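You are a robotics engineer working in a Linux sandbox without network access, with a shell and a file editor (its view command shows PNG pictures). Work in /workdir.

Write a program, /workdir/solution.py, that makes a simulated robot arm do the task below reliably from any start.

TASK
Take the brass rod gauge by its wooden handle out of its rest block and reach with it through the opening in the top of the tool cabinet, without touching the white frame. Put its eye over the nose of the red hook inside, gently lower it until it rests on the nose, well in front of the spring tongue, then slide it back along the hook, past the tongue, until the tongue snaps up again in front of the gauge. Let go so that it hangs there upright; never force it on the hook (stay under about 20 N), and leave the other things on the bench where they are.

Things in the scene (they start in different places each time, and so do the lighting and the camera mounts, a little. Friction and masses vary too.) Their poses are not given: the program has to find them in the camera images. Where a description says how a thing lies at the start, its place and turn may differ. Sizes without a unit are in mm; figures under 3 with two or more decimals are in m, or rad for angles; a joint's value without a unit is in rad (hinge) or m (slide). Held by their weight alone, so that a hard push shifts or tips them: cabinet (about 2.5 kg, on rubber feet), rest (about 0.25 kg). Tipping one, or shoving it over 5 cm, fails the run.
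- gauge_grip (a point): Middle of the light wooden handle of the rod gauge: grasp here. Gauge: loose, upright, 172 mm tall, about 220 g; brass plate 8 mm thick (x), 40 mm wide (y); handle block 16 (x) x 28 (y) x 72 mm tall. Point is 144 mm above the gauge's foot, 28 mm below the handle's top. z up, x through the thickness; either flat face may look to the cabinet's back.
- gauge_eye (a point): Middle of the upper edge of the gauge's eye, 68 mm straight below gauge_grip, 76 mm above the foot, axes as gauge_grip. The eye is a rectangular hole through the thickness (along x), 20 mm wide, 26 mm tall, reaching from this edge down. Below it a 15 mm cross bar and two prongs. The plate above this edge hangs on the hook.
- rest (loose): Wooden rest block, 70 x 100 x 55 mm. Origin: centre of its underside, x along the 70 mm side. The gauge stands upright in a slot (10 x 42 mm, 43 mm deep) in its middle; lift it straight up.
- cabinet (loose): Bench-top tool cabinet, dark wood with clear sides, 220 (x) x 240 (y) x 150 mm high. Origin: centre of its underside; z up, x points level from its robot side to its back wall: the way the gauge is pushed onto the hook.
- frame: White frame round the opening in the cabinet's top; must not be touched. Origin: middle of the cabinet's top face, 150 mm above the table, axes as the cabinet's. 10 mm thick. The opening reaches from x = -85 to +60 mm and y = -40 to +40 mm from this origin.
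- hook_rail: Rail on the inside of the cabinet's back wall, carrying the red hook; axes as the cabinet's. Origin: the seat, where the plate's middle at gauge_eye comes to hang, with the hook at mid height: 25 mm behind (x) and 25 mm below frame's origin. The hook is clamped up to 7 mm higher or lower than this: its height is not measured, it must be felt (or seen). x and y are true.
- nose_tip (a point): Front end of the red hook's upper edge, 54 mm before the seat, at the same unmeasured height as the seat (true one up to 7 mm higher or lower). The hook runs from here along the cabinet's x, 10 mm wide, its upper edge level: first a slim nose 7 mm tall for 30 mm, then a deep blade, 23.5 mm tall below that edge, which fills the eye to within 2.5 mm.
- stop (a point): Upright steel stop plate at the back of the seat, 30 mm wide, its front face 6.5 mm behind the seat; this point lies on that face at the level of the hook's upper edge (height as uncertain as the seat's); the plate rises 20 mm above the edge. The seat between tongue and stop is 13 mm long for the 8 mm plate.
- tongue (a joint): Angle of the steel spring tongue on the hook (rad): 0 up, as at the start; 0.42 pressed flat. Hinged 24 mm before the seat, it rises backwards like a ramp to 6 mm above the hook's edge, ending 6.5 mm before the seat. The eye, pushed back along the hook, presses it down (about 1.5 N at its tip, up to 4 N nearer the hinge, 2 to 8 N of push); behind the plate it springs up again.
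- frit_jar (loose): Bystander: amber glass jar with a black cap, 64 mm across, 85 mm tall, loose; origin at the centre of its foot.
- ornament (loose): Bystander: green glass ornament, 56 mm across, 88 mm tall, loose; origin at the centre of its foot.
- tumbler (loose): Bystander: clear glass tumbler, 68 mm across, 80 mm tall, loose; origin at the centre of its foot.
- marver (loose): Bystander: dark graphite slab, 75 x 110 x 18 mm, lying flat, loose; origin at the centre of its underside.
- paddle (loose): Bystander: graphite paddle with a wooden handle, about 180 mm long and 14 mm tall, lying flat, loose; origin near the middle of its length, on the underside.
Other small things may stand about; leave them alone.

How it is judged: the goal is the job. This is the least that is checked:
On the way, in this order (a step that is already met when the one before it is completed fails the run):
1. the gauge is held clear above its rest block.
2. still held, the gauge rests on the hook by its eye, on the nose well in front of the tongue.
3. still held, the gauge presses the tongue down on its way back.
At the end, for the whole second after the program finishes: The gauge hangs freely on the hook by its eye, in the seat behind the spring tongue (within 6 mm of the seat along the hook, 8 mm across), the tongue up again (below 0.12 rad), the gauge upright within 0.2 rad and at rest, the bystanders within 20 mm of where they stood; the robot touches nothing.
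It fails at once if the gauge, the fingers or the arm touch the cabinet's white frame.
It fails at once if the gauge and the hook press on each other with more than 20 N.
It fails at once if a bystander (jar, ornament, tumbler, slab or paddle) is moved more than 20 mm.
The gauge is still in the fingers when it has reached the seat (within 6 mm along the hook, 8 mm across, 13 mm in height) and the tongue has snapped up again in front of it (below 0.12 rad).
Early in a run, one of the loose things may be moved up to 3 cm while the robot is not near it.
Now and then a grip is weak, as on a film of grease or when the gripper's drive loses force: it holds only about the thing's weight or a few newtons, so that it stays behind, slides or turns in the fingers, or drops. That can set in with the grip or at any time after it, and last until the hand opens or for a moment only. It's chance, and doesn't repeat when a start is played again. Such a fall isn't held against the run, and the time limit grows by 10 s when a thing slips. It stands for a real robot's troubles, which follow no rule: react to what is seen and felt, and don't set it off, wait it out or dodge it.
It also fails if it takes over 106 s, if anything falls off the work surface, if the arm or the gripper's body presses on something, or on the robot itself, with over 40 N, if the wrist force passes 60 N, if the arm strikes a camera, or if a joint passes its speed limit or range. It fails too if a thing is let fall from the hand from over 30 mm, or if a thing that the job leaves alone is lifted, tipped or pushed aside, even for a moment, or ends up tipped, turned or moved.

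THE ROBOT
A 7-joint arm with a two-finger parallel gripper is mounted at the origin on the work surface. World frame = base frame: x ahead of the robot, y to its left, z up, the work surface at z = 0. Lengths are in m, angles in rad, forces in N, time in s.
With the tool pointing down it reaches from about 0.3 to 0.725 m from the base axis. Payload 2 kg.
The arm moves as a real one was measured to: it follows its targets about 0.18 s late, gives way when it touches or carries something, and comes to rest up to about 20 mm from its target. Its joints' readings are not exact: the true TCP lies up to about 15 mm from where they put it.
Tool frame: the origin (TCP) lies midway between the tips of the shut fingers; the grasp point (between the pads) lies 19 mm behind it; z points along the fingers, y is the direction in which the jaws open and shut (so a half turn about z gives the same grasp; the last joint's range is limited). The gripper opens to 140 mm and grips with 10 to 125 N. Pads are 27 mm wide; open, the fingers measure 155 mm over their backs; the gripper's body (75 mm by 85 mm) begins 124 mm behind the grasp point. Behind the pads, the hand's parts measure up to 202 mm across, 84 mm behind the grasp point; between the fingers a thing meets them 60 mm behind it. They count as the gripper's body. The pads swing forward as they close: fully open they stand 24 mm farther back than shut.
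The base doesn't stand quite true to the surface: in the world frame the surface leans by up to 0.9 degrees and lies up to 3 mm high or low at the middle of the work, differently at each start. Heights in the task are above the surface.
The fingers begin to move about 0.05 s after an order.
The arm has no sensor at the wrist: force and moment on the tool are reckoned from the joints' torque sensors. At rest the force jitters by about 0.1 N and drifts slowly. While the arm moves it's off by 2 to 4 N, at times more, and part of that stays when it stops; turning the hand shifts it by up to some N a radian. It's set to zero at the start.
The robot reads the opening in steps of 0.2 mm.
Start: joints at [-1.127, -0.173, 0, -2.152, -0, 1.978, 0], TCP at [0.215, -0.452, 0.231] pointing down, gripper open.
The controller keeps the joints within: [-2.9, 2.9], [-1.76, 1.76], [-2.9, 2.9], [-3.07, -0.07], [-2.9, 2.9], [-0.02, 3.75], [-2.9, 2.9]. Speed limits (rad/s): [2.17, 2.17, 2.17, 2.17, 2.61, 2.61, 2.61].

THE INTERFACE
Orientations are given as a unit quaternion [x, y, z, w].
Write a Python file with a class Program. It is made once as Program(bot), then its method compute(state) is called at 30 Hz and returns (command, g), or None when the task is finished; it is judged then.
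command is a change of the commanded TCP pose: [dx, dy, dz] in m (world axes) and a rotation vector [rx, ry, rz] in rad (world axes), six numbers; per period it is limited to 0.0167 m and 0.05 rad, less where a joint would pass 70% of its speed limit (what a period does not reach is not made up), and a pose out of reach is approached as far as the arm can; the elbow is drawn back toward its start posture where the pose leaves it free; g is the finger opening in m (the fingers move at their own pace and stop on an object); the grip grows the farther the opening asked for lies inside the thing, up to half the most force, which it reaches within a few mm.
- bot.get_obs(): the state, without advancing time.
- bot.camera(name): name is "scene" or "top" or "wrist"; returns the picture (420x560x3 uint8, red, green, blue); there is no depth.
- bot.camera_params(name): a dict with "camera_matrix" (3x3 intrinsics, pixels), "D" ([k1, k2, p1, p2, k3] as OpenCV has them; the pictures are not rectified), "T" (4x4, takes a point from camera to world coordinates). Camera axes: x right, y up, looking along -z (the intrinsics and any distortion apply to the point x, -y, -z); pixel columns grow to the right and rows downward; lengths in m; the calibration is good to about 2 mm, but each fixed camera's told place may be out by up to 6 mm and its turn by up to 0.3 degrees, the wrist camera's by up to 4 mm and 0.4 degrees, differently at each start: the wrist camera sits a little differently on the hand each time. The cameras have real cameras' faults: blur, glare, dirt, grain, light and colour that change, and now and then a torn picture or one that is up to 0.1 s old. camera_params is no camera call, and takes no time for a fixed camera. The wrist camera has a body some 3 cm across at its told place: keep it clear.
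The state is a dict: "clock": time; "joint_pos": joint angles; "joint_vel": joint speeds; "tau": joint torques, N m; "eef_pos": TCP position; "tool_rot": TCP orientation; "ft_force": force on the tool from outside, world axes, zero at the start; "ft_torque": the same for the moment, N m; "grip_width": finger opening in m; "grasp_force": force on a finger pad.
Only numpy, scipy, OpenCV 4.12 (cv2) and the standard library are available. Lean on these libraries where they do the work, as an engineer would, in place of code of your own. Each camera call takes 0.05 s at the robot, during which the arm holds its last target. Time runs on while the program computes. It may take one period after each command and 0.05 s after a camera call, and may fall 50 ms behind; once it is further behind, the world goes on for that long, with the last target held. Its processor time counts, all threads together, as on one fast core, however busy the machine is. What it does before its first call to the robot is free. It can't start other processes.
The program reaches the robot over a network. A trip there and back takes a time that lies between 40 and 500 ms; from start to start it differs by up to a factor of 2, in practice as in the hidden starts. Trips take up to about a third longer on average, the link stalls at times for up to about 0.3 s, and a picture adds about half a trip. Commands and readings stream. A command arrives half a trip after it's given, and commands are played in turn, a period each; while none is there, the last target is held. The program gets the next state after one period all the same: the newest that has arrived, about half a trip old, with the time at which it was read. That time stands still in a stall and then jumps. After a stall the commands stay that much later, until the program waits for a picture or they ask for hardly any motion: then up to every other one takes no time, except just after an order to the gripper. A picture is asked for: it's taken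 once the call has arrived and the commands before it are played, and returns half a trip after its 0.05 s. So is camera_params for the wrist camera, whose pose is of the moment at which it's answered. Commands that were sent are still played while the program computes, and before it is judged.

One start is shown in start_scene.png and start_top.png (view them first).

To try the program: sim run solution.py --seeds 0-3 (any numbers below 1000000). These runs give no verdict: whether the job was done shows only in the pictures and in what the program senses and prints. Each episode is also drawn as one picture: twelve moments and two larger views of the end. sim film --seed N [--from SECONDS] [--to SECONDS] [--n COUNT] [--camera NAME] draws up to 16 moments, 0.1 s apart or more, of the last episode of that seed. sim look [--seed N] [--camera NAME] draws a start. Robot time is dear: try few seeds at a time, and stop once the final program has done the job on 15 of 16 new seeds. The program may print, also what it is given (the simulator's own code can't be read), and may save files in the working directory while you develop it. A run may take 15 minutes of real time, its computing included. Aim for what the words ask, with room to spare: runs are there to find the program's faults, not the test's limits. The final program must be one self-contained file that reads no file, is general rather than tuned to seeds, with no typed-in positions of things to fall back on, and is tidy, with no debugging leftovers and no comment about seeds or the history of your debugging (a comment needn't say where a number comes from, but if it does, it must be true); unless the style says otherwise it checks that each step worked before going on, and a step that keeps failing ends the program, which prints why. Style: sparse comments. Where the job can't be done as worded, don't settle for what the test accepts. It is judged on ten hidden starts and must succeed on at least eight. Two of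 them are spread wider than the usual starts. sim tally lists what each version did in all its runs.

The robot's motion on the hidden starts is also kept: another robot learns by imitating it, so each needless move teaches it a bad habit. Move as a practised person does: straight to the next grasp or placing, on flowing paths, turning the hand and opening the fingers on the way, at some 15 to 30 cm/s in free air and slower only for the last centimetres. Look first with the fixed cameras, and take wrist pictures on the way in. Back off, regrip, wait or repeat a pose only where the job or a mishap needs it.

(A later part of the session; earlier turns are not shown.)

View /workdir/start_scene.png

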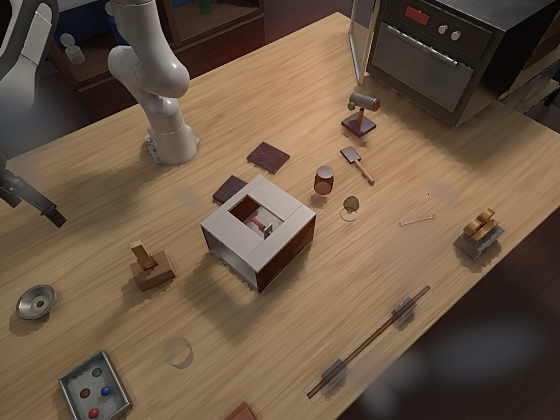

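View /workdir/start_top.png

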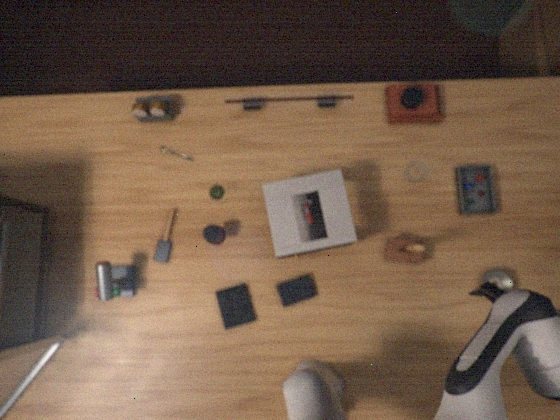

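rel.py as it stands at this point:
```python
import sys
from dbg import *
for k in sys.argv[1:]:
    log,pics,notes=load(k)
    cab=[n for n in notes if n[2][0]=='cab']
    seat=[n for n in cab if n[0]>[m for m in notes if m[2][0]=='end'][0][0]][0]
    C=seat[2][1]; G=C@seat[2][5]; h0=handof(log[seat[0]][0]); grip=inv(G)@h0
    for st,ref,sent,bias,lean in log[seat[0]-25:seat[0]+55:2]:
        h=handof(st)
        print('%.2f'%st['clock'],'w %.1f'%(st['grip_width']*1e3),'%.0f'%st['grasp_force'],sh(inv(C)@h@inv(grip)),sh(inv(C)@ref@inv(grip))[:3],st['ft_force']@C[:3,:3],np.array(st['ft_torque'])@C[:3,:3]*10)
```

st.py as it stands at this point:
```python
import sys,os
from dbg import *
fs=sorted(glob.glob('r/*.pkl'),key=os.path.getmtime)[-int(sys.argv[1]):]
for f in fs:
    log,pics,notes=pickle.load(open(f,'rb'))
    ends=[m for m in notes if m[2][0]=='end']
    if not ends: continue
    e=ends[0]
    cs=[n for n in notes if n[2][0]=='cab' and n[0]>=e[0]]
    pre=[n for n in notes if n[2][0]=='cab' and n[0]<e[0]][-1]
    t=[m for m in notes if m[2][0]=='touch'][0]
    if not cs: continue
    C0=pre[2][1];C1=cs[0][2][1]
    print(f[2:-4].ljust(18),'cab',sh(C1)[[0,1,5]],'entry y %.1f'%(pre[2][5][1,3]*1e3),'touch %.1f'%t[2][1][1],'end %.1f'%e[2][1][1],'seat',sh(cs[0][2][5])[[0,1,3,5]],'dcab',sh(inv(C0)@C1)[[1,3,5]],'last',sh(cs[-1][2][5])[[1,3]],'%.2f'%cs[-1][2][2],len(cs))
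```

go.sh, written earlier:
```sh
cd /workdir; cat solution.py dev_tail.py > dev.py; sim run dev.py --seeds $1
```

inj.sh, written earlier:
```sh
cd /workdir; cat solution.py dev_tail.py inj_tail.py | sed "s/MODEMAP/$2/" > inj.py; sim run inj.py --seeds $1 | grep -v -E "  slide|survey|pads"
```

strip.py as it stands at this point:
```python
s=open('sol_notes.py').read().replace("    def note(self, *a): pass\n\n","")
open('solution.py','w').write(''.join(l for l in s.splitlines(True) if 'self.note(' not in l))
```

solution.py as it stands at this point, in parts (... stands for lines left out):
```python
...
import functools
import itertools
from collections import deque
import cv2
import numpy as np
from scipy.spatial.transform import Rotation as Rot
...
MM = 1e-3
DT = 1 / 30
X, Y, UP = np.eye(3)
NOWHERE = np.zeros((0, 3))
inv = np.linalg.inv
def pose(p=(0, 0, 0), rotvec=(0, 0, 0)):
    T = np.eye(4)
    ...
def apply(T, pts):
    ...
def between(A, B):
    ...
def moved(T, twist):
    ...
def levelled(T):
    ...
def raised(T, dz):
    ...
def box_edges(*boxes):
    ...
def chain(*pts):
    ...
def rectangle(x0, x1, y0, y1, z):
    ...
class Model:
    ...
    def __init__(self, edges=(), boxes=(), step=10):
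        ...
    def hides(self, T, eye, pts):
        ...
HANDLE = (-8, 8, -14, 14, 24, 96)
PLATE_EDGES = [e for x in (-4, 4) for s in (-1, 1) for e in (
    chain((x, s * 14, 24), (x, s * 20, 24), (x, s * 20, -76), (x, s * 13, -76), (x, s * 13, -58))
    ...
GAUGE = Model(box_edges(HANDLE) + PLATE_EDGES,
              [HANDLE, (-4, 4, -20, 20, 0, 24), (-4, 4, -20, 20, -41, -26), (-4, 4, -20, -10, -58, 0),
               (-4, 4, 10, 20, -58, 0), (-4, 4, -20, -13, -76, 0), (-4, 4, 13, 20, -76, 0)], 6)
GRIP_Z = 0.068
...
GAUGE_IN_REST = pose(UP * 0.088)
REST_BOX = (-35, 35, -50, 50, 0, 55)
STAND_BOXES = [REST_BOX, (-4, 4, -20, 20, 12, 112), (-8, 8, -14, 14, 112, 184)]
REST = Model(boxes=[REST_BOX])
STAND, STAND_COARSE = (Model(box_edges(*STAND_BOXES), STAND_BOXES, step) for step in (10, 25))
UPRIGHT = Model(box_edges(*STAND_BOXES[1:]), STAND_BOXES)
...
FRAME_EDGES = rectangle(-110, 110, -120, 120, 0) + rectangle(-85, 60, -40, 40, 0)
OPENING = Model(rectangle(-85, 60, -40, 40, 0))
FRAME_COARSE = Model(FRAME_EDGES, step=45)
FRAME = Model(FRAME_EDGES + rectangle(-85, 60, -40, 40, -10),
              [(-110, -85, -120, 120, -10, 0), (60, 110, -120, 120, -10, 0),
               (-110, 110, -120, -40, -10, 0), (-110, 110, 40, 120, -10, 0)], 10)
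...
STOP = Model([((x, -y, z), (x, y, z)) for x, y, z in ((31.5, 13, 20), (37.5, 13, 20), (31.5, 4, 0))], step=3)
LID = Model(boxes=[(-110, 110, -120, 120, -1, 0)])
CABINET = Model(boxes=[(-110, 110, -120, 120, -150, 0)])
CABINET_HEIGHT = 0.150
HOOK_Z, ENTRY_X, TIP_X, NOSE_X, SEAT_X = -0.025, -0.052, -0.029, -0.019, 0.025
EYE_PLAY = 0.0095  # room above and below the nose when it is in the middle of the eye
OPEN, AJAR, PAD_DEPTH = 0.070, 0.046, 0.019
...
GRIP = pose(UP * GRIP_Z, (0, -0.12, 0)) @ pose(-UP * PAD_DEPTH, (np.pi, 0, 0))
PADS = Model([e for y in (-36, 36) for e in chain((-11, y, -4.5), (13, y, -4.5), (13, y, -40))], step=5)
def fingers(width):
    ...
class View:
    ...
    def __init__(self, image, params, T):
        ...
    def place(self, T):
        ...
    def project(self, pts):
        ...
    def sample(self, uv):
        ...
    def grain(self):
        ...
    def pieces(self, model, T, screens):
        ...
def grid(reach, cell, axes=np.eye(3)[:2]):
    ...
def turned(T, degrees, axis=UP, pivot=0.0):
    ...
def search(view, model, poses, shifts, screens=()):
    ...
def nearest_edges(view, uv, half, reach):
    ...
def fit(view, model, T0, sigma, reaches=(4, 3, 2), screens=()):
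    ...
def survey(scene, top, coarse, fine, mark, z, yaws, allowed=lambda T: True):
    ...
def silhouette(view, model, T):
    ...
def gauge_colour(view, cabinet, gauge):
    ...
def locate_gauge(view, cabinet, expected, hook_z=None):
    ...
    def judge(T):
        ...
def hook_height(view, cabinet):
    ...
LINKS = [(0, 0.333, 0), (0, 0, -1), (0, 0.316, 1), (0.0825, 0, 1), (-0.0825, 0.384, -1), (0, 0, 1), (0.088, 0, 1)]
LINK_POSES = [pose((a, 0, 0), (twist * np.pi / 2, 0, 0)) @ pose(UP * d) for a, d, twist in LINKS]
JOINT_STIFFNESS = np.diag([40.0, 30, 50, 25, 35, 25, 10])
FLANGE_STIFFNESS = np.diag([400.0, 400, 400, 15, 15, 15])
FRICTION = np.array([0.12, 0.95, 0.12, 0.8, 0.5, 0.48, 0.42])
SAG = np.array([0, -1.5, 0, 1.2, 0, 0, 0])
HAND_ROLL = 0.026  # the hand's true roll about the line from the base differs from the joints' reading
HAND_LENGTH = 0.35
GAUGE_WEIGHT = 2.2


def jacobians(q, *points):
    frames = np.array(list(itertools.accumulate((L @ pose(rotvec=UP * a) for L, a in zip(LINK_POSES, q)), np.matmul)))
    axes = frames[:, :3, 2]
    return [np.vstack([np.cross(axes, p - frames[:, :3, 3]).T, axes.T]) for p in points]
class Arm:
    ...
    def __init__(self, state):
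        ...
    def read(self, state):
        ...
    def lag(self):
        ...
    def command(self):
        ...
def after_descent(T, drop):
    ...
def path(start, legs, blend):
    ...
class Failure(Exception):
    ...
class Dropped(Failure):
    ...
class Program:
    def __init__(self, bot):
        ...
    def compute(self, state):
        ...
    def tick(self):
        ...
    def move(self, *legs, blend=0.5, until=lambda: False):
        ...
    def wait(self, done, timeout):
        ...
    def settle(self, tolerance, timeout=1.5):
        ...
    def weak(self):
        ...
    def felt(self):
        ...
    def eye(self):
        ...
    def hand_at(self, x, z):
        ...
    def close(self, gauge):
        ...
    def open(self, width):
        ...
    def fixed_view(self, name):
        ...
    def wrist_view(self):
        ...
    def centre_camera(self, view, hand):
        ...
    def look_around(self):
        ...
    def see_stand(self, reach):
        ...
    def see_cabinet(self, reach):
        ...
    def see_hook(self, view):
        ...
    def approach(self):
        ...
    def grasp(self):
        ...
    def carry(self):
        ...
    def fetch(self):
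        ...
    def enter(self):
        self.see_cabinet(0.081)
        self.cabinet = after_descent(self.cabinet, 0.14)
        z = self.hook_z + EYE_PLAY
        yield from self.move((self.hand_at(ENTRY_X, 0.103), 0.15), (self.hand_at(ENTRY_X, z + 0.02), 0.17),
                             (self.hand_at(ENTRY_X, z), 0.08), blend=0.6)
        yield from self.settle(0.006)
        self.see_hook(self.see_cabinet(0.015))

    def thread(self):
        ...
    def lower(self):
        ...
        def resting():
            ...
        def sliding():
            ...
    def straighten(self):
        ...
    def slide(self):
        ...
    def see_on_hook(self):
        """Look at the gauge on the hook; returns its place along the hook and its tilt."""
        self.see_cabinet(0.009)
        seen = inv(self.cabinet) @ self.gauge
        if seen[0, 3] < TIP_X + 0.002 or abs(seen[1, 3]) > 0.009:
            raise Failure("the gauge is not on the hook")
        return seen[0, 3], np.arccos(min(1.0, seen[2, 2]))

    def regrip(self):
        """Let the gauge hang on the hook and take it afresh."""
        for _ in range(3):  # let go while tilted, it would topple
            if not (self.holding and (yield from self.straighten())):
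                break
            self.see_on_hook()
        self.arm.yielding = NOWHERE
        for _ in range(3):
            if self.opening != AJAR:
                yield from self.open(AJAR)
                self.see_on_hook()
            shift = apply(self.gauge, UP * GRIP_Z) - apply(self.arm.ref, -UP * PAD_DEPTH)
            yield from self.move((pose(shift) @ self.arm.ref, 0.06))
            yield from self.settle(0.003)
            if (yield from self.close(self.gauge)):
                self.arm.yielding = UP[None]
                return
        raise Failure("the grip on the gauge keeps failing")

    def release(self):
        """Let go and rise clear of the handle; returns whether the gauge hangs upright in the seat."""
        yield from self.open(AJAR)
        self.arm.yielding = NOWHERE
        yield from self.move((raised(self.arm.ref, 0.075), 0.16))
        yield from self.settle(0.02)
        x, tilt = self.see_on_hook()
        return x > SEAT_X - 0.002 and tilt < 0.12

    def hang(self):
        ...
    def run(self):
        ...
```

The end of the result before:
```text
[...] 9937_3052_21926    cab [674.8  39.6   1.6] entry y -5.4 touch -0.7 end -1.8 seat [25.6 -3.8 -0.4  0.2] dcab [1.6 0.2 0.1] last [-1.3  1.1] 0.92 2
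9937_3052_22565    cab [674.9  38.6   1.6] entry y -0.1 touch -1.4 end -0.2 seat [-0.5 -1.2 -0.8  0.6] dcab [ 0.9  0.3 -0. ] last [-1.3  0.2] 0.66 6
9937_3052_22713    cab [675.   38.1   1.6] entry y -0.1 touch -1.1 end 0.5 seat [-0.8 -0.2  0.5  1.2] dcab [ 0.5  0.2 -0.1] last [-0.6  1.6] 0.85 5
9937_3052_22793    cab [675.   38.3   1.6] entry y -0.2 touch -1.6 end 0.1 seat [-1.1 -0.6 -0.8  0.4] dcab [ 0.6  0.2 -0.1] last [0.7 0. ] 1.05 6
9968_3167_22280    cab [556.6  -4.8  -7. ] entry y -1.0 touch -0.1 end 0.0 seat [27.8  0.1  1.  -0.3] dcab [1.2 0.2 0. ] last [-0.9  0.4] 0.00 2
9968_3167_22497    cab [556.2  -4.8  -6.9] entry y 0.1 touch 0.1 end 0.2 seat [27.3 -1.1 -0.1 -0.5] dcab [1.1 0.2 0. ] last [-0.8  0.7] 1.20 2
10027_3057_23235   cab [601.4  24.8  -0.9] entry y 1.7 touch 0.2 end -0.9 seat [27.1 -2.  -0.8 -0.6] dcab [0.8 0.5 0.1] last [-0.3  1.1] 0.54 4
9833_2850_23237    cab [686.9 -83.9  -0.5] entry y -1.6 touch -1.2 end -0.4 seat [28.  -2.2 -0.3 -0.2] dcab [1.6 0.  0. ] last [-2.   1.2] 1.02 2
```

```bash
cd /workdir && python rel.py 9833_2850 | sed -n 12,26p; sim film --seed 503 --from 20.3 --to 21.1 --n 9 --camera wrist
```

```text
19.62 w 26.5 61 [ 28.   -2.2 -19.9  -0.3  -0.5  -0.2] [ 29.   -1.8 -19.4] [-1.9 -1.1  0.1] [-1.6  7.1  2.2]
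19.68 w 26.5 61 [ 28.   -2.2 -19.9  -0.3  -0.5  -0.2] [ 28.   -1.8 -19.4] [-2.1 -1.3  0.2] [-1.9  7.1  2.4]
20.24 w 26.5 61 [ 27.8  -2.2 -19.9  -0.3  -0.5  -0.2] [ 28.   -1.8 -19.4] [-1.  -1.5 -0.7] [-1.6  3.7  2.2]
20.30 w 26.5 61 [ 27.8  -2.2 -19.9  -0.3  -0.5  -0.2] [ 28.   -1.8 -19.4] [-0.9 -1.4 -0.8] [-1.5  4.   2.2]
20.38 w 26.5 61 [ 27.8  -2.2 -19.9  -0.3  -0.5  -0.2] [ 28.   -1.8 -19.4] [-1.  -1.3 -0.6] [-1.6  3.9  2.1]
20.44 w 26.5 61 [ 27.8  -2.2 -19.9  -0.3  -0.5  -0.2] [ 28.   -1.8 -19.4] [-1.1 -1.4 -0.6] [-1.6  3.8  2.4]
20.51 w 40.7 0 [ 27.6  -2.4 -20.2  -0.3  -0.5  -0.2] [ 28.   -1.8 -19.4] [-0.7 -2.4 -1.3] [-4.2  3.   2.4]
20.57 w 46.0 0 [ 27.6  -2.7 -20.2  -0.4  -0.5  -0.2] [ 28.   -1.8 -19. ] [-0.7 -3.1 -1.3] [-4.8  3.4  3.4]
20.64 w 46.0 0 [ 27.6  -3.  -20.2  -0.4  -0.5  -0.3] [ 28.1  -1.8 -17.4] [-0.9 -3.3 -1.3] [-5.3  3.4  3.4]
20.71 w 46.0 0 [ 27.6  -3.2 -20.   -0.4  -0.5  -0.3] [ 28.2  -1.9 -14.1] [-0.8 -3.5 -1.6] [-5.6  3.1  3.6]
20.77 w 46.0 0 [ 27.7  -3.3 -19.9  -0.4  -0.6  -0.3] [28.3 -2.  -8.8] [-1.  -3.5 -1.1] [-5.1  3.4  3.7]
20.83 w 46.0 0 [ 27.7  -3.3 -19.8  -0.4  -0.6  -0.3] [28.6 -2.2 -1.4] [-0.7 -3.4 -1. ] [-5.   3.2  3.3]
20.91 w 46.0 0 [ 27.7  -3.3 -19.6  -0.4  -0.6  -0.3] [28.9 -2.4  7.7] [-0.3 -3.1 -1.3] [-4.9  2.6  3. ]
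20.98 w 46.0 0 [ 27.8  -3.3 -19.3  -0.4  -0.6  -0.3] [29.2 -2.6 17.9] [ 0.2 -3.4 -1.5] [-5.1  2.1  2.8]
21.04 w 46.0 0 [ 28.1  -3.3 -18.4  -0.4  -0.7  -0.3] [29.5 -2.9 28.2] [ 0.5 -3.3 -1.7] [-5.2  1.5  2.5]
picture: /workdir/pics/part_5_503.png
```

View /workdir/pics/part_5_503.png

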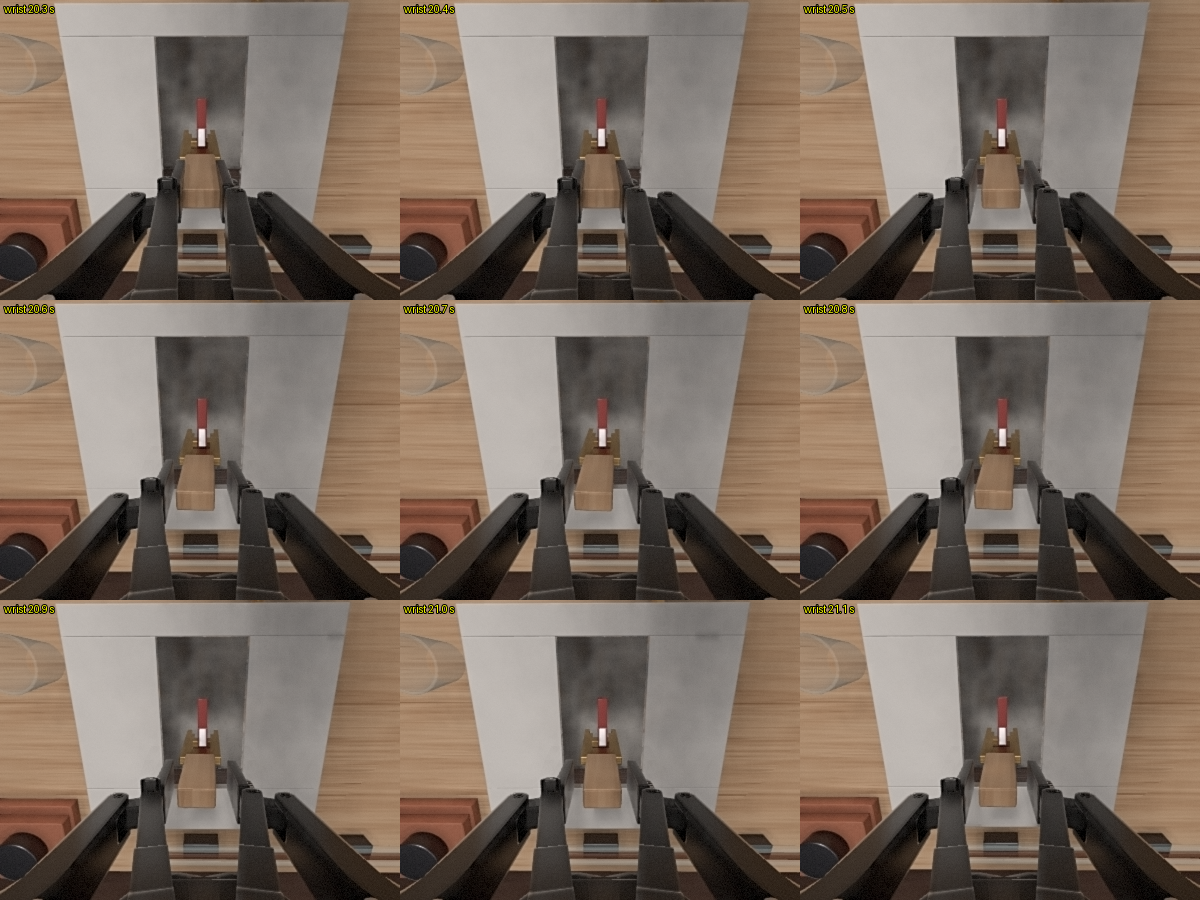

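```bash
cd /workdir && cp sol_notes.py sol_notes_bak1.py && python - <<'E'
s=open('sol_notes.py').read()
def rep(a,b,n=1):
    global s
    assert s.count(a)==n,(a,s.count(a)); s=s.replace(a,b)
rep("HAND_LENGTH = 0.35\n","SIDE_DRIFT = 0.0011  # how far the hand strays sideways on its way along the hook\nHAND_LENGTH = 0.35\n")
rep("""        self.see_hook(self.see_cabinet(0.015))
""","""        self.see_hook(self.see_cabinet(0.015))
        self.cabinet = self.cabinet @ pose(Y * SIDE_DRIFT)
""")
rep('''    def regrip(self):
''','''    def let_go(self):
        """Centre the eye on the hook and ease the fingers off: the gauge is top-heavy and rolls over if flicked."""
        arm = self.arm
        x, y, z = self.eye()
        if self.holding and abs(y) > 0.0012:
            arm.force = UP * GAUGE_WEIGHT / 2
            yield from self.move((self.hand_at(x, z), 0.02), blend=0.2)
            yield from self.wait(lambda: abs(self.eye()[1]) < 0.001, 1.5)
            arm.force = np.zeros(3)
            self.note('CENTRED', y * 1e3, self.eye() * 1e3)
        self.holding = False
        for self.opening in arm.state["grip_width"] + np.linspace(-0.002, 0.007, 18):
            yield from self.tick()
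        yield from self.open(AJAR)

    def regrip(self):
''')
rep("""            if self.opening != AJAR:
                yield from self.open(AJAR)
""","""            if self.opening != AJAR:
                yield from self.let_go()
""")
rep("""        yield from self.open(AJAR)
        self.arm.yielding = NOWHERE
""","""        yield from self.let_go()
        self.arm.yielding = NOWHERE
""")
open('sol_notes.py','w').write(s)
E
bash go.sh 503,507 | grep -v "  slide" | grep -E "seed|touch|end|cab|CENT|Stop|hangs|Trace|Error|WEAK|peaks"; python rel.py 10027_3057 | sed -n 12,45p
```

```text
seed 503: ran (22.91 s, 1.01 s of it while the program computed)
  peaks (forces smoothed over 0.04 s; joint_speed as a share of its limit): {'wrist_N': 4.14, 'joint_speed': 0.31}
    0.1 survey cab [655.5 -80.2 150.    0.    0.    0.3] 0.81
    9.9 cab [685.2 -90.5 163.2  -1.4  -1.9  -0.9] 1.07 0.82 eye [-72.7  -7.3 118.4   1.6   2.    1. ] change [ 0.3  0.5 -0.  -0.1  0.2 -0.4]
    12.2 cab [686.2 -85.6 162.6  -1.4  -2.1  -0.5] 1.06 0.72 eye [-52.1  -1.   -9.4   0.2   0.4  -0.5] change [ 0.1  0.1 -0.   0.  -0.1 -0.2]
    12.5 WEAK True 36.83611214160919 0.027161
    12.6 WEAK False 66.71661257743835 0.026296
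    14.8 touch [-17.3  -1.  -16.8] [-0.5 -0.4  4.5] True -20.25
    17.4 end [ 28.4  -0.8 -17.4] [-1.   0.7 -0.7] 0.16
    17.9 cab [687.1 -84.  161.2  -1.4  -1.8  -0.5] 0.99 0.70 eye [ 26.9  -2.2 -17.1  -1.   -0.9   0. ] change [-0.6 -0.9 -1.2 -0.8 -0.5 -0.1]
    18.8 CENTRED -2.19 [ 26.2  -1.  -17.1]
    21.4 cab [686.8 -86.3 161.3  -1.3  -1.9  -0.8] 1.00 0.72 eye [ 27.9  -0.7 -17.   -0.   -1.1  -0. ] change [ 0.8 -0.9  0.2  1.1 -0.3 -0.3]
    The gauge hangs in the seat.
seed 507: ran (24.0 s, 1.02 s of it while the program computed)
  peaks (forces smoothed over 0.04 s; joint_speed as a share of its limit): {'wrist_N': 3.25, 'joint_speed': 0.26}
    0.1 survey cab [587.8  47.9 150.    0.    0.   -0.2] 0.78
    10.4 cab [601.1  19.9 158.8  -1.2  -0.9  -1.1] 0.83 0.80 eye [-47.1  15.9 123.3   0.9   0.1   1. ] change [ 0.1 -0.2 -0.1 -0.2 -0.6  0.2]
    12.6 cab [601.2  24.  158.1  -1.5  -0.9  -1. ] 1.10 0.63 eye [-51.7   1.5 -22.5   1.1   0.5   0.3] change [ 0.4  0.1 -0.5  0.5  0.3  0.3]
    15.0 touch [-18.1   0.1 -31.4] [-0.7 -0.5  2.9] True -32.75
    17.6 end [ 27.6  -1.1 -31.9] [-1.2  0.2  1.6] 0.05
    18.1 cab [601.7  25.  156.9  -1.1  -0.6  -0.8] 1.01 0.61 eye [ 27.   -1.5 -31.4  -0.6  -0.4   0.3] change [-0.1 -0.1 -0.7 -0.  -0.1  0.7]
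    20.1 CENTRED -1.52 [ 26.8  -1.6 -31.3]
    22.5 cab [601.8  23.  157.3  -1.3  -0.8  -0.9] 1.13 0.72 eye [ 27.1  -1.3 -31.1   0.3   0.   -0.6] change [ 0.3 -2.   0.6  0.7  0.3 -1.1]
    The gauge hangs in the seat.
seed 503 drawn, picture: /workdir/pics/film_116_503.png
seed 507 drawn, picture: /workdir/pics/film_116_507.png
17.68 w 26.5 61 [ 27.   -1.5 -31.4  -0.6  -0.4   0.3] [ 28.1  -0.4 -30.8] [-3.5  0.9  2. ] [-1.5  3.2 -0.9]
17.73 w 26.5 61 [ 27.   -1.5 -31.4  -0.6  -0.4   0.3] [ 27.   -0.4 -30.8] [-3.4  1.   2. ] [-1.2  3.1 -0.7]
18.23 w 26.5 61 [ 26.8  -1.5 -31.3  -0.6  -0.4   0.3] [ 27.   -0.4 -30.9] [-2.1  1.7  1.1] [-2.4  0.4 -1.6]
18.28 w 26.5 61 [ 26.8  -1.5 -31.3  -0.6  -0.4   0.3] [ 27.   -0.3 -31. ] [-2.1  1.7  1. ] [-2.2  0.4 -1.5]
18.36 w 26.5 61 [ 26.8  -1.5 -31.3  -0.6  -0.4   0.3] [ 26.9  -0.2 -31.1] [-2.1  1.6  0.9] [-2.1  0.5 -1.4]
18.43 w 26.5 61 [ 26.8  -1.5 -31.3  -0.6  -0.4   0.3] [ 26.9  -0.1 -31.2] [-2.1  1.7  1.1] [-2.2  0.5 -1.5]
18.49 w 26.5 61 [ 26.8  -1.5 -31.3  -0.6  -0.4   0.3] [ 26.9  -0.  -31.3] [-2.2  1.7  0.8] [-2.2  0.5 -1.4]
18.56 w 26.5 61 [ 26.8  -1.5 -31.3  -0.6  -0.4   0.3] [ 26.9   0.  -31.3] [-2.4  1.7  0.9] [-1.5  0.5 -1.4]
18.61 w 26.5 61 [ 26.8  -1.5 -31.3  -0.6  -0.4   0.3] [ 26.9   0.  -31.3] [-2.3  2.   0.7] [-1.   0.3 -1.4]
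18.69 w 26.5 61 [ 26.9  -1.6 -31.3  -0.6  -0.4   0.3] [ 26.9   0.  -31.3] [-2.6  1.8  0. ] [-0.   0.8 -0.9]
18.76 w 26.5 61 [ 26.9  -1.6 -31.3  -0.6  -0.4   0.3] [ 26.9   0.  -31.3] [-2.7  2.4 -0.1] [-1.1  0.8 -1.7]
18.82 w 26.5 61 [ 26.8  -1.6 -31.3  -0.6  -0.4   0.2] [ 26.9   0.  -31.3] [-2.4  2.6 -0.7] [-1.3  0.4 -1.8]
18.89 w 26.5 61 [ 26.8  -1.6 -31.3  -0.5  -0.3   0.2] [ 26.9   0.  -31.3] [-2.7  2.6 -1.1] [-1.4 -0.1 -2. ]
18.96 w 26.5 61 [ 26.8  -1.7 -31.3  -0.5  -0.3   0.1] [ 26.9   0.  -31.3] [-2.7  3.  -0.7] [-2.   0.3 -2.5]
19.02 w 26.5 61 [ 26.8  -1.7 -31.3  -0.5  -0.3   0.1] [ 26.9   0.  -31.3] [-2.5  3.  -0.5] [-2.   0.3 -2.4]
19.09 w 26.5 61 [ 26.8  -1.6 -31.3  -0.5  -0.3   0.1] [ 26.9   0.  -31.3] [-2.3  2.9 -0.9] [-2.1  0.4 -2.2]
19.15 w 26.5 61 [ 26.8  -1.6 -31.3  -0.5  -0.3   0.1] [ 26.9   0.  -31.3] [-2.4  2.9 -0.7] [-2.2  0.5 -2.4]
19.22 w 26.5 61 [ 26.8  -1.6 -31.3  -0.4  -0.3   0.1] [ 26.9   0.  -31.3] [-2.4  3.1 -0.8] [-2.5  0.6 -2.5]
19.28 w 26.5 61 [ 26.8  -1.6 -31.3  -0.4  -0.3   0.1] [ 26.9   0.  -31.3] [-2.4  3.  -0.9] [-2.4  0.2 -2.4]
19.36 w 26.5 61 [ 26.8  -1.6 -31.3  -0.4  -0.3   0.1] [ 26.9   0.  -31.3] [-2.6  2.8 -0.8] [-2.5  0.3 -2.3]
19.43 w 26.5 61 [ 26.8  -1.6 -31.3  -0.4  -0.3   0.1] [ 26.9   0.  -31.3] [-2.5  2.7 -0.5] [-2.5  0.6 -2.1]
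19.49 w 26.5 61 [ 26.8  -1.6 -31.3  -0.4  -0.3   0. ] [ 26.9   0.  -31.3] [-2.4  2.6 -0.4] [-2.5  0.6 -2.2]
19.56 w 26.5 61 [ 26.8  -1.6 -31.3  -0.4  -0.3   0. ] [ 26.9   0.  -31.3] [-2.1  2.7 -0.6] [-2.7  1.1 -2.4]
19.62 w 26.5 61 [ 26.8  -1.6 -31.3  -0.4  -0.3   0. ] [ 26.9   0.  -31.3] [-2.3  2.7 -0.5] [-2.8  0.6 -2.4]
19.69 w 26.5 61 [ 26.8  -1.6 -31.3  -0.4  -0.3   0. ] [ 26.9   0.  -31.3] [-2.2  2.5 -0.3] [-2.6  0.8 -2.1]
19.75 w 26.5 61 [ 26.8  -1.6 -31.3  -0.4  -0.3  -0. ] [ 26.9   0.  -31.3] [-2.5  2.6 -0.4] [-2.9  0.6 -2.4]
19.82 w 26.5 61 [ 26.8  -1.6 -31.3  -0.4  -0.3  -0. ] [ 26.9   0.  -31.3] [-2.2  2.4 -0.6] [-3.   0.6 -2.4]
19.89 w 26.5 61 [ 26.8  -1.6 -31.3  -0.3  -0.3  -0. ] [ 26.9   0.  -31.3] [-2.2  2.4 -0.5] [-3.2  0.7 -2.3]
19.96 w 26.5 61 [ 26.8  -1.6 -31.3  -0.3  -0.2  -0.1] [ 26.9   0.  -31.3] [-2.3  2.4 -0.6] [-3.2  0.2 -2.1]
```

```bash
cd /workdir && python rel.py 10027_3057 | tail -1; sim film --seed 507 --from 20.2 --to 21.7 --n 16 --camera wrist
```

```text
19.96 w 26.5 61 [ 26.8  -1.6 -31.3  -0.3  -0.2  -0.1] [ 26.9   0.  -31.3] [-2.3  2.4 -0.6] [-3.2  0.2 -2.1]
picture: /workdir/pics/part_6_507.png
```

View /workdir/pics/part_6_507.png

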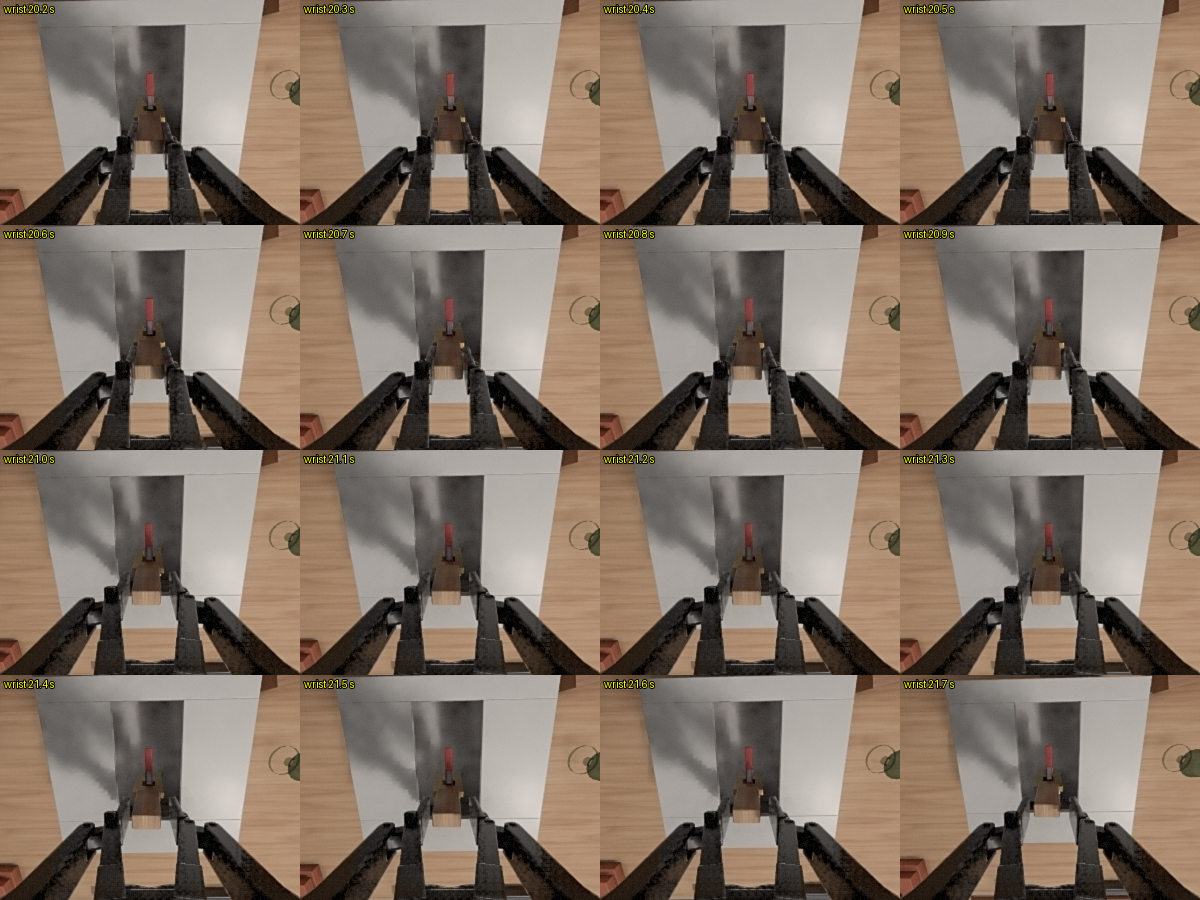

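```bash
cd /workdir && python - <<'E'
s=open('sol_notes.py').read()
def rep(a,b,n=1):
    global s
    assert s.count(a)==n,(a,s.count(a)); s=s.replace(a,b)
rep('''"""Centre the eye on the hook and ease the fingers off: the gauge is top-heavy and rolls over if flicked."""''','''"""Ease the fingers off: the gauge rolls over on the hook if it is flicked or left far off centre."""''')
rep("abs(y) > 0.0012","abs(y) > 0.0025")
rep("arm.force = UP * GAUGE_WEIGHT / 2","arm.force = UP * GAUGE_WEIGHT")
rep("abs(self.eye()[1]) < 0.001, 1.5","abs(self.eye()[1]) < 0.002, 1.5")
rep("""        for self.opening in arm.state["grip_width"] + np.linspace(-0.002, 0.007, 18):
""","""        for width in arm.state["grip_width"] + np.linspace(-0.002, 0.007, 18):
            self.opening = width
""")
open('sol_notes.py','w').write(s)
E
python strip.py; bash go.sh 503,507,508,509 | grep -v "  slide" | grep -E "seed|end|CENT|Stop|hangs|Trace|Error|WEAK|REGRIP|peaks"; python st.py 4
```

```text
seed 503: ran (22.22 s, 1.03 s of it while the program computed)
  peaks (forces smoothed over 0.04 s; joint_speed as a share of its limit): {'wrist_N': 3.17, 'joint_speed': 0.31}
    17.5 end [ 28.   -0.6 -20.4] [-0.7  0.2 -0.2] 0.13
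    The gauge hangs in the seat.
seed 507: ran (22.31 s, 1.03 s of it while the program computed)
  peaks (forces smoothed over 0.04 s; joint_speed as a share of its limit): {'wrist_N': 5.08, 'joint_speed': 0.26}
    17.7 end [ 26.8  -1.  -31.1] [-1.5  0.   0.4] 0.02
    The gauge hangs in the seat.
seed 508: ran (23.67 s, 1.03 s of it while the program computed)
  peaks (forces smoothed over 0.04 s; joint_speed as a share of its limit): {'wrist_N': 5.8, 'joint_speed': 0.22}
    18.8 end [ 27.5  -0.7 -27.5] [-0.9  0.7 -0.5] 0.19
    The gauge hangs in the seat.
seed 509: ran (23.34 s, 1.03 s of it while the program computed)
  peaks (forces smoothed over 0.04 s; joint_speed as a share of its limit): {'wrist_N': 3.05, 'joint_speed': 0.32}
    18.8 end [ 28.2  -0.6 -19.5] [-0.8  0.3  1.9] 0.01
    The gauge hangs in the seat.
seed 503 drawn, picture: /workdir/pics/film_120_503.png
seed 507 drawn, picture: /workdir/pics/film_120_507.png
seed 508 drawn, picture: /workdir/pics/film_120_508.png
seed 509 drawn, picture: /workdir/pics/film_120_509.png
9833_2850_23416    cab [687.1 -83.8  -0.5] entry y -0.9 touch -0.8 end -0.6 seat [27.6 -1.8 -0.3 -0.6] dcab [ 2.  -0.1  0.1] last [-2.2  0.3] 1.02 2
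10027_3057_23416   cab [601.4  24.9  -0.8] entry y 1.8 touch 0.1 end -1.0 seat [26.4 -1.3 -0.8 -1.2] dcab [1.1 0.4 0.3] last [-1.6  0.2] 1.12 2
9971_2793_23417    cab [622.9  73.8 -10.3] entry y -3.3 touch 0.2 end -0.7 seat [27.2  0.3 -0.  -0.4] dcab [ 0.2 -0.3 -0.1] last [ 0.3 -0.8] 1.10 2
10284_2958_23417   cab [617.1  17.4   3. ] entry y 1.9 touch 0.2 end -0.6 seat [27.2 -0.9  0.3  0.2] dcab [ 1.6 -0.5 -0.1] last [-0.6 -0.4] 1.09 2
```

```bash
cd /workdir && cat inj.sh; bash inj.sh 1,3,8 "{10051:'slideg',9937:'threadg',10286:'slide'}" | grep -v "  slide" | grep -E "seed|end|CENT|Stop|hangs|Trace|Error|REGRIP|peaks|cab \[" | cut -c1-170
```

```text
cd /workdir; cat sol_notes.py dev_tail.py inj_tail.py | sed "s/MODEMAP/$2/" > inj.py; sim run inj.py --seeds $1 | grep -v -E "  slide|survey|pads"
seed 1: ran (38.97 s, 1.88 s of it while the program computed)
  peaks (forces smoothed over 0.04 s; joint_speed as a share of its limit): {'wrist_N': 6.03, 'joint_speed': 0.34}
    11.8 cab [720.1 -57.7 158.3  -1.3  -0.5  11.9] 1.10 0.83 eye [-61.5  17.4 124.8   1.3   1.6   0.9] change [-0.4  0.7 -1.1 -0.2  1.2 -0.1]
    14.0 cab [719.1 -54.2 158.6  -1.2  -0.6  12.2] 1.10 0.70 eye [-49.7   2.1 -20.7   0.4   0.5  -0.2] change [ 0.1 -0.1 -0.8 -0.   0.2  0.2]
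    19.3 end [ 25.2  -0.1 -34.1] [-0.9 -2.8 -0.5] 0.19
    19.8 cab [719.6 -53.3 157.5  -1.1  -0.3  12.1] 1.39 0.72 eye [  0.5  -1.  -30.4  -0.4  17.3   0.3] change [-24.2  -1.    2.4  -0.3  17.3   0.2]
    23.0 cab [717.9 -51.7 158.9  -0.7  -0.6  12.3] 1.18 0.68 eye [  0.6  -1.8 -30.4  -0.9   1.8  -0.3] change [-0.6 -0.   0.8 -0.3 -0.4  0. ]
    23.0 REGRIP on hook
    24.4 cab [718.1 -52.1 159.1  -0.7  -0.9  12.3] 1.15 0.72 eye [  0.2  -1.2 -30.7   0.1   1.4  -1.4] change [-0.1  0.1 -0.1  1.1 -0.7 -1.1]
    25.7 end [  0.   -0.5 -30.9] [ 0.7 -0.1  0.2] 0.00
    26.2 cab [717.5 -51.9 159.1  -0.7  -0.8  12.5] 1.14 0.71 eye [  1.4  -0.8 -30.6  -0.9   2.3   0.7] change [-1.4 -0.6  0.5 -0.9  2.1  1.2]
    26.2 REGRIP on hook
    27.5 cab [717.4 -52.  159.5  -0.6  -0.9  12.4] 1.12 0.71 eye [  0.9  -0.9 -30.4   0.1   1.4  -0.6] change [-0.6 -0.1  0.5  1.1 -1.  -1.4]
    30.4 end [ 30.6  -0.6 -30.8] [-1.7  2.3  1.5] 0.12
    30.9 cab [726.6 -49.6 158.7  -0.5  -0.2  12.4] 1.15 0.68 eye [ 21.7  -2.2 -29.6  -1.2  -0.3  -0.3] change [ 0.3 -1.1 -0.  -1.3  0.4 -0.4]
    30.9 REGRIP on hook
    32.2 cab [719.3 -51.2 158.8  -0.5  -0.2  12.4] 1.07 0.75 eye [ 29.3  -2.3 -29.9  -0.2   1.   -0.4] change [ 0.2 -0.1 -0.1  1.   1.4 -0. ]
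    34.4 end [ 30.1  -1.1 -30.1] [-3.  -1.2  4.3] 0.02
    34.8 cab [718.9 -51.2 158.6  -0.6  -0.2  12.4] 1.10 0.74 eye [ 29.8  -1.9 -29.5  -0.7   1.1   0.9] change [-0.6 -0.7  0.4 -0.8  0.7  1. ]
    37.4 cab [718.6 -52.7 158.9  -0.7  -0.4  12.2] 1.09 0.69 eye [ 29.   -2.1 -29.9   0.2   0.5   0.5] change [-1.3 -1.8 -0.2  0.8 -0.7 -0.6]
    The gauge hangs in the seat.
seed 3: ran (32.22 s, 1.52 s of it while the program computed)
  peaks (forces smoothed over 0.04 s; joint_speed as a share of its limit): {'wrist_N': 4.0, 'joint_speed': 0.23}
    9.8 cab [672.7  33.1 162.1  -1.5  -1.9   1.3] 1.01 0.77 eye [-71.5   3.3 116.9   1.3   1.    1.7] change [-0.1 -0.1 -0.2 -0.6 -0.6  0.1]
    12.0 cab [675.1  37.6 161.   -0.9  -1.8   1.7] 1.14 0.74 eye [-53.4  -0.  -22.   -0.3   0.4  -0.1] change [ 0.4  0.1 -0.1  0.1  0.1  0.3]
    17.4 end [ 26.7  -0.4 -35.4] [ 2.9 -0.2 -0.2] 0.22
    17.9 cab [674.8  38.4 159.9  -0.7  -1.9   1.6] 1.39 0.68 eye [ -0.7  -0.  -30.7   0.2  19.    0.3] change [-27.5   0.2   3.3   0.7  18.6   0.3]
    21.3 cab [673.7  40.9 160.9  -0.2  -2.2   1.9] 1.13 0.72 eye [ -3.5  -0.9 -30.8  -0.3   4.2  -1.1] change [-3.1 -0.3  0.7 -0.2  1.6 -0.8]
    22.8 cab [673.8  41.6 161.   -0.1  -2.3   2. ] 1.09 0.72 eye [ -3.6  -0.6 -30.6  -0.2   0.6  -0.3] change [-0.  -0.   0.3  0.  -0.1 -0.1]
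    22.8 REGRIP on hook
    24.2 cab [673.9  41.6 161.   -0.   -2.1   2. ] 1.18 0.76 eye [ -4.   -0.6 -29.7  -0.1  -0.3  -0.2] change [-0.3  0.1  1.   0.1 -0.7 -0. ]
    27.6 end [ 27.    0.2 -30.1] [-5.  -2.1  0.5] 0.10
    28.1 cab [673.8  41.5 160.5   0.   -1.9   1.9] 1.05 0.74 eye [ 27.    0.2 -29.7  -0.4   0.4  -0. ] change [-0.   0.  -0.2 -0.3  0.5  0. ]
    30.7 cab [674.7  40.4 160.9  -0.3  -2.1   1.8] 1.09 0.65 eye [ 26.7  -0.2 -29.9   0.1   0.3   0.4] change [ 0.7 -1.8  0.3  0.2 -0.3  0.4]
    The gauge hangs in the seat.
seed 8: ran (26.4 s, 1.23 s of it while the program computed)
  peaks (forces smoothed over 0.04 s; joint_speed as a share of its limit): {'wrist_N': 2.81, 'joint_speed': 0.28}
    10.3 cab [644.2 104.4 159.5   0.1  -1.4   7.2] 1.02 0.81 eye [-74.4  -4.5 128.9   0.9   1.    1. ] change [ 0.6  0.2 -0.6  0.7  0.  -0.2]
    12.8 cab [641.8 107.8 159.6  -0.1  -1.3   7.6] 1.02 0.69 eye [-49.2   0.9 -11.6   0.4   0.5  -0. ] change [ 0.3 -0.1  0.   0.   0.5  0.1]
    16.4 end [ -3.8  -0.2 -19.7] [-0.8  1.  -2.4] 0.02
    17.1 cab [640.8 108.4 158.6  -0.1  -1.3   7.4] 1.13 0.72 eye [ -2.1  -0.1 -18.2   0.    3.   -1. ] change [-5.2 -0.1  0.9  0.   3.  -1.1]
    17.1 REGRIP on hook
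    18.7 cab [642.3 108.7 158.5  -0.1  -1.    7.4] 1.16 0.72 eye [ -7.2  -0.1 -20.   -0.1   1.4  -0.4] change [-3.6  0.  -2.  -0.1 -1.4  0.6]
    21.8 end [ 27.   -0.1 -20.4] [-3.7 -3.4  1.3] 0.07
    22.3 cab [642.  109.2 158.5  -0.1  -1.1   7.4] 1.00 0.69 eye [ 26.4  -0.8 -19.8   0.   -1.4  -0.1] change [-0.4 -0.1  0.6  0.2 -1.4 -0. ]
    24.9 cab [642.7 107.8 158.6   0.2  -1.2   7.2] 1.18 0.73 eye [ 26.   -0.9 -19.   -0.4  -0.3  -0.9] change [ 0.1 -1.6  1.  -0.1  1.  -1. ]
    The gauge hangs in the seat.
seed 1 drawn, picture: /workdir/pics/film_123_1.png
seed 3 drawn, picture: /workdir/pics/film_123_3.png
seed 8 drawn, picture: /workdir/pics/film_123_8.png
```

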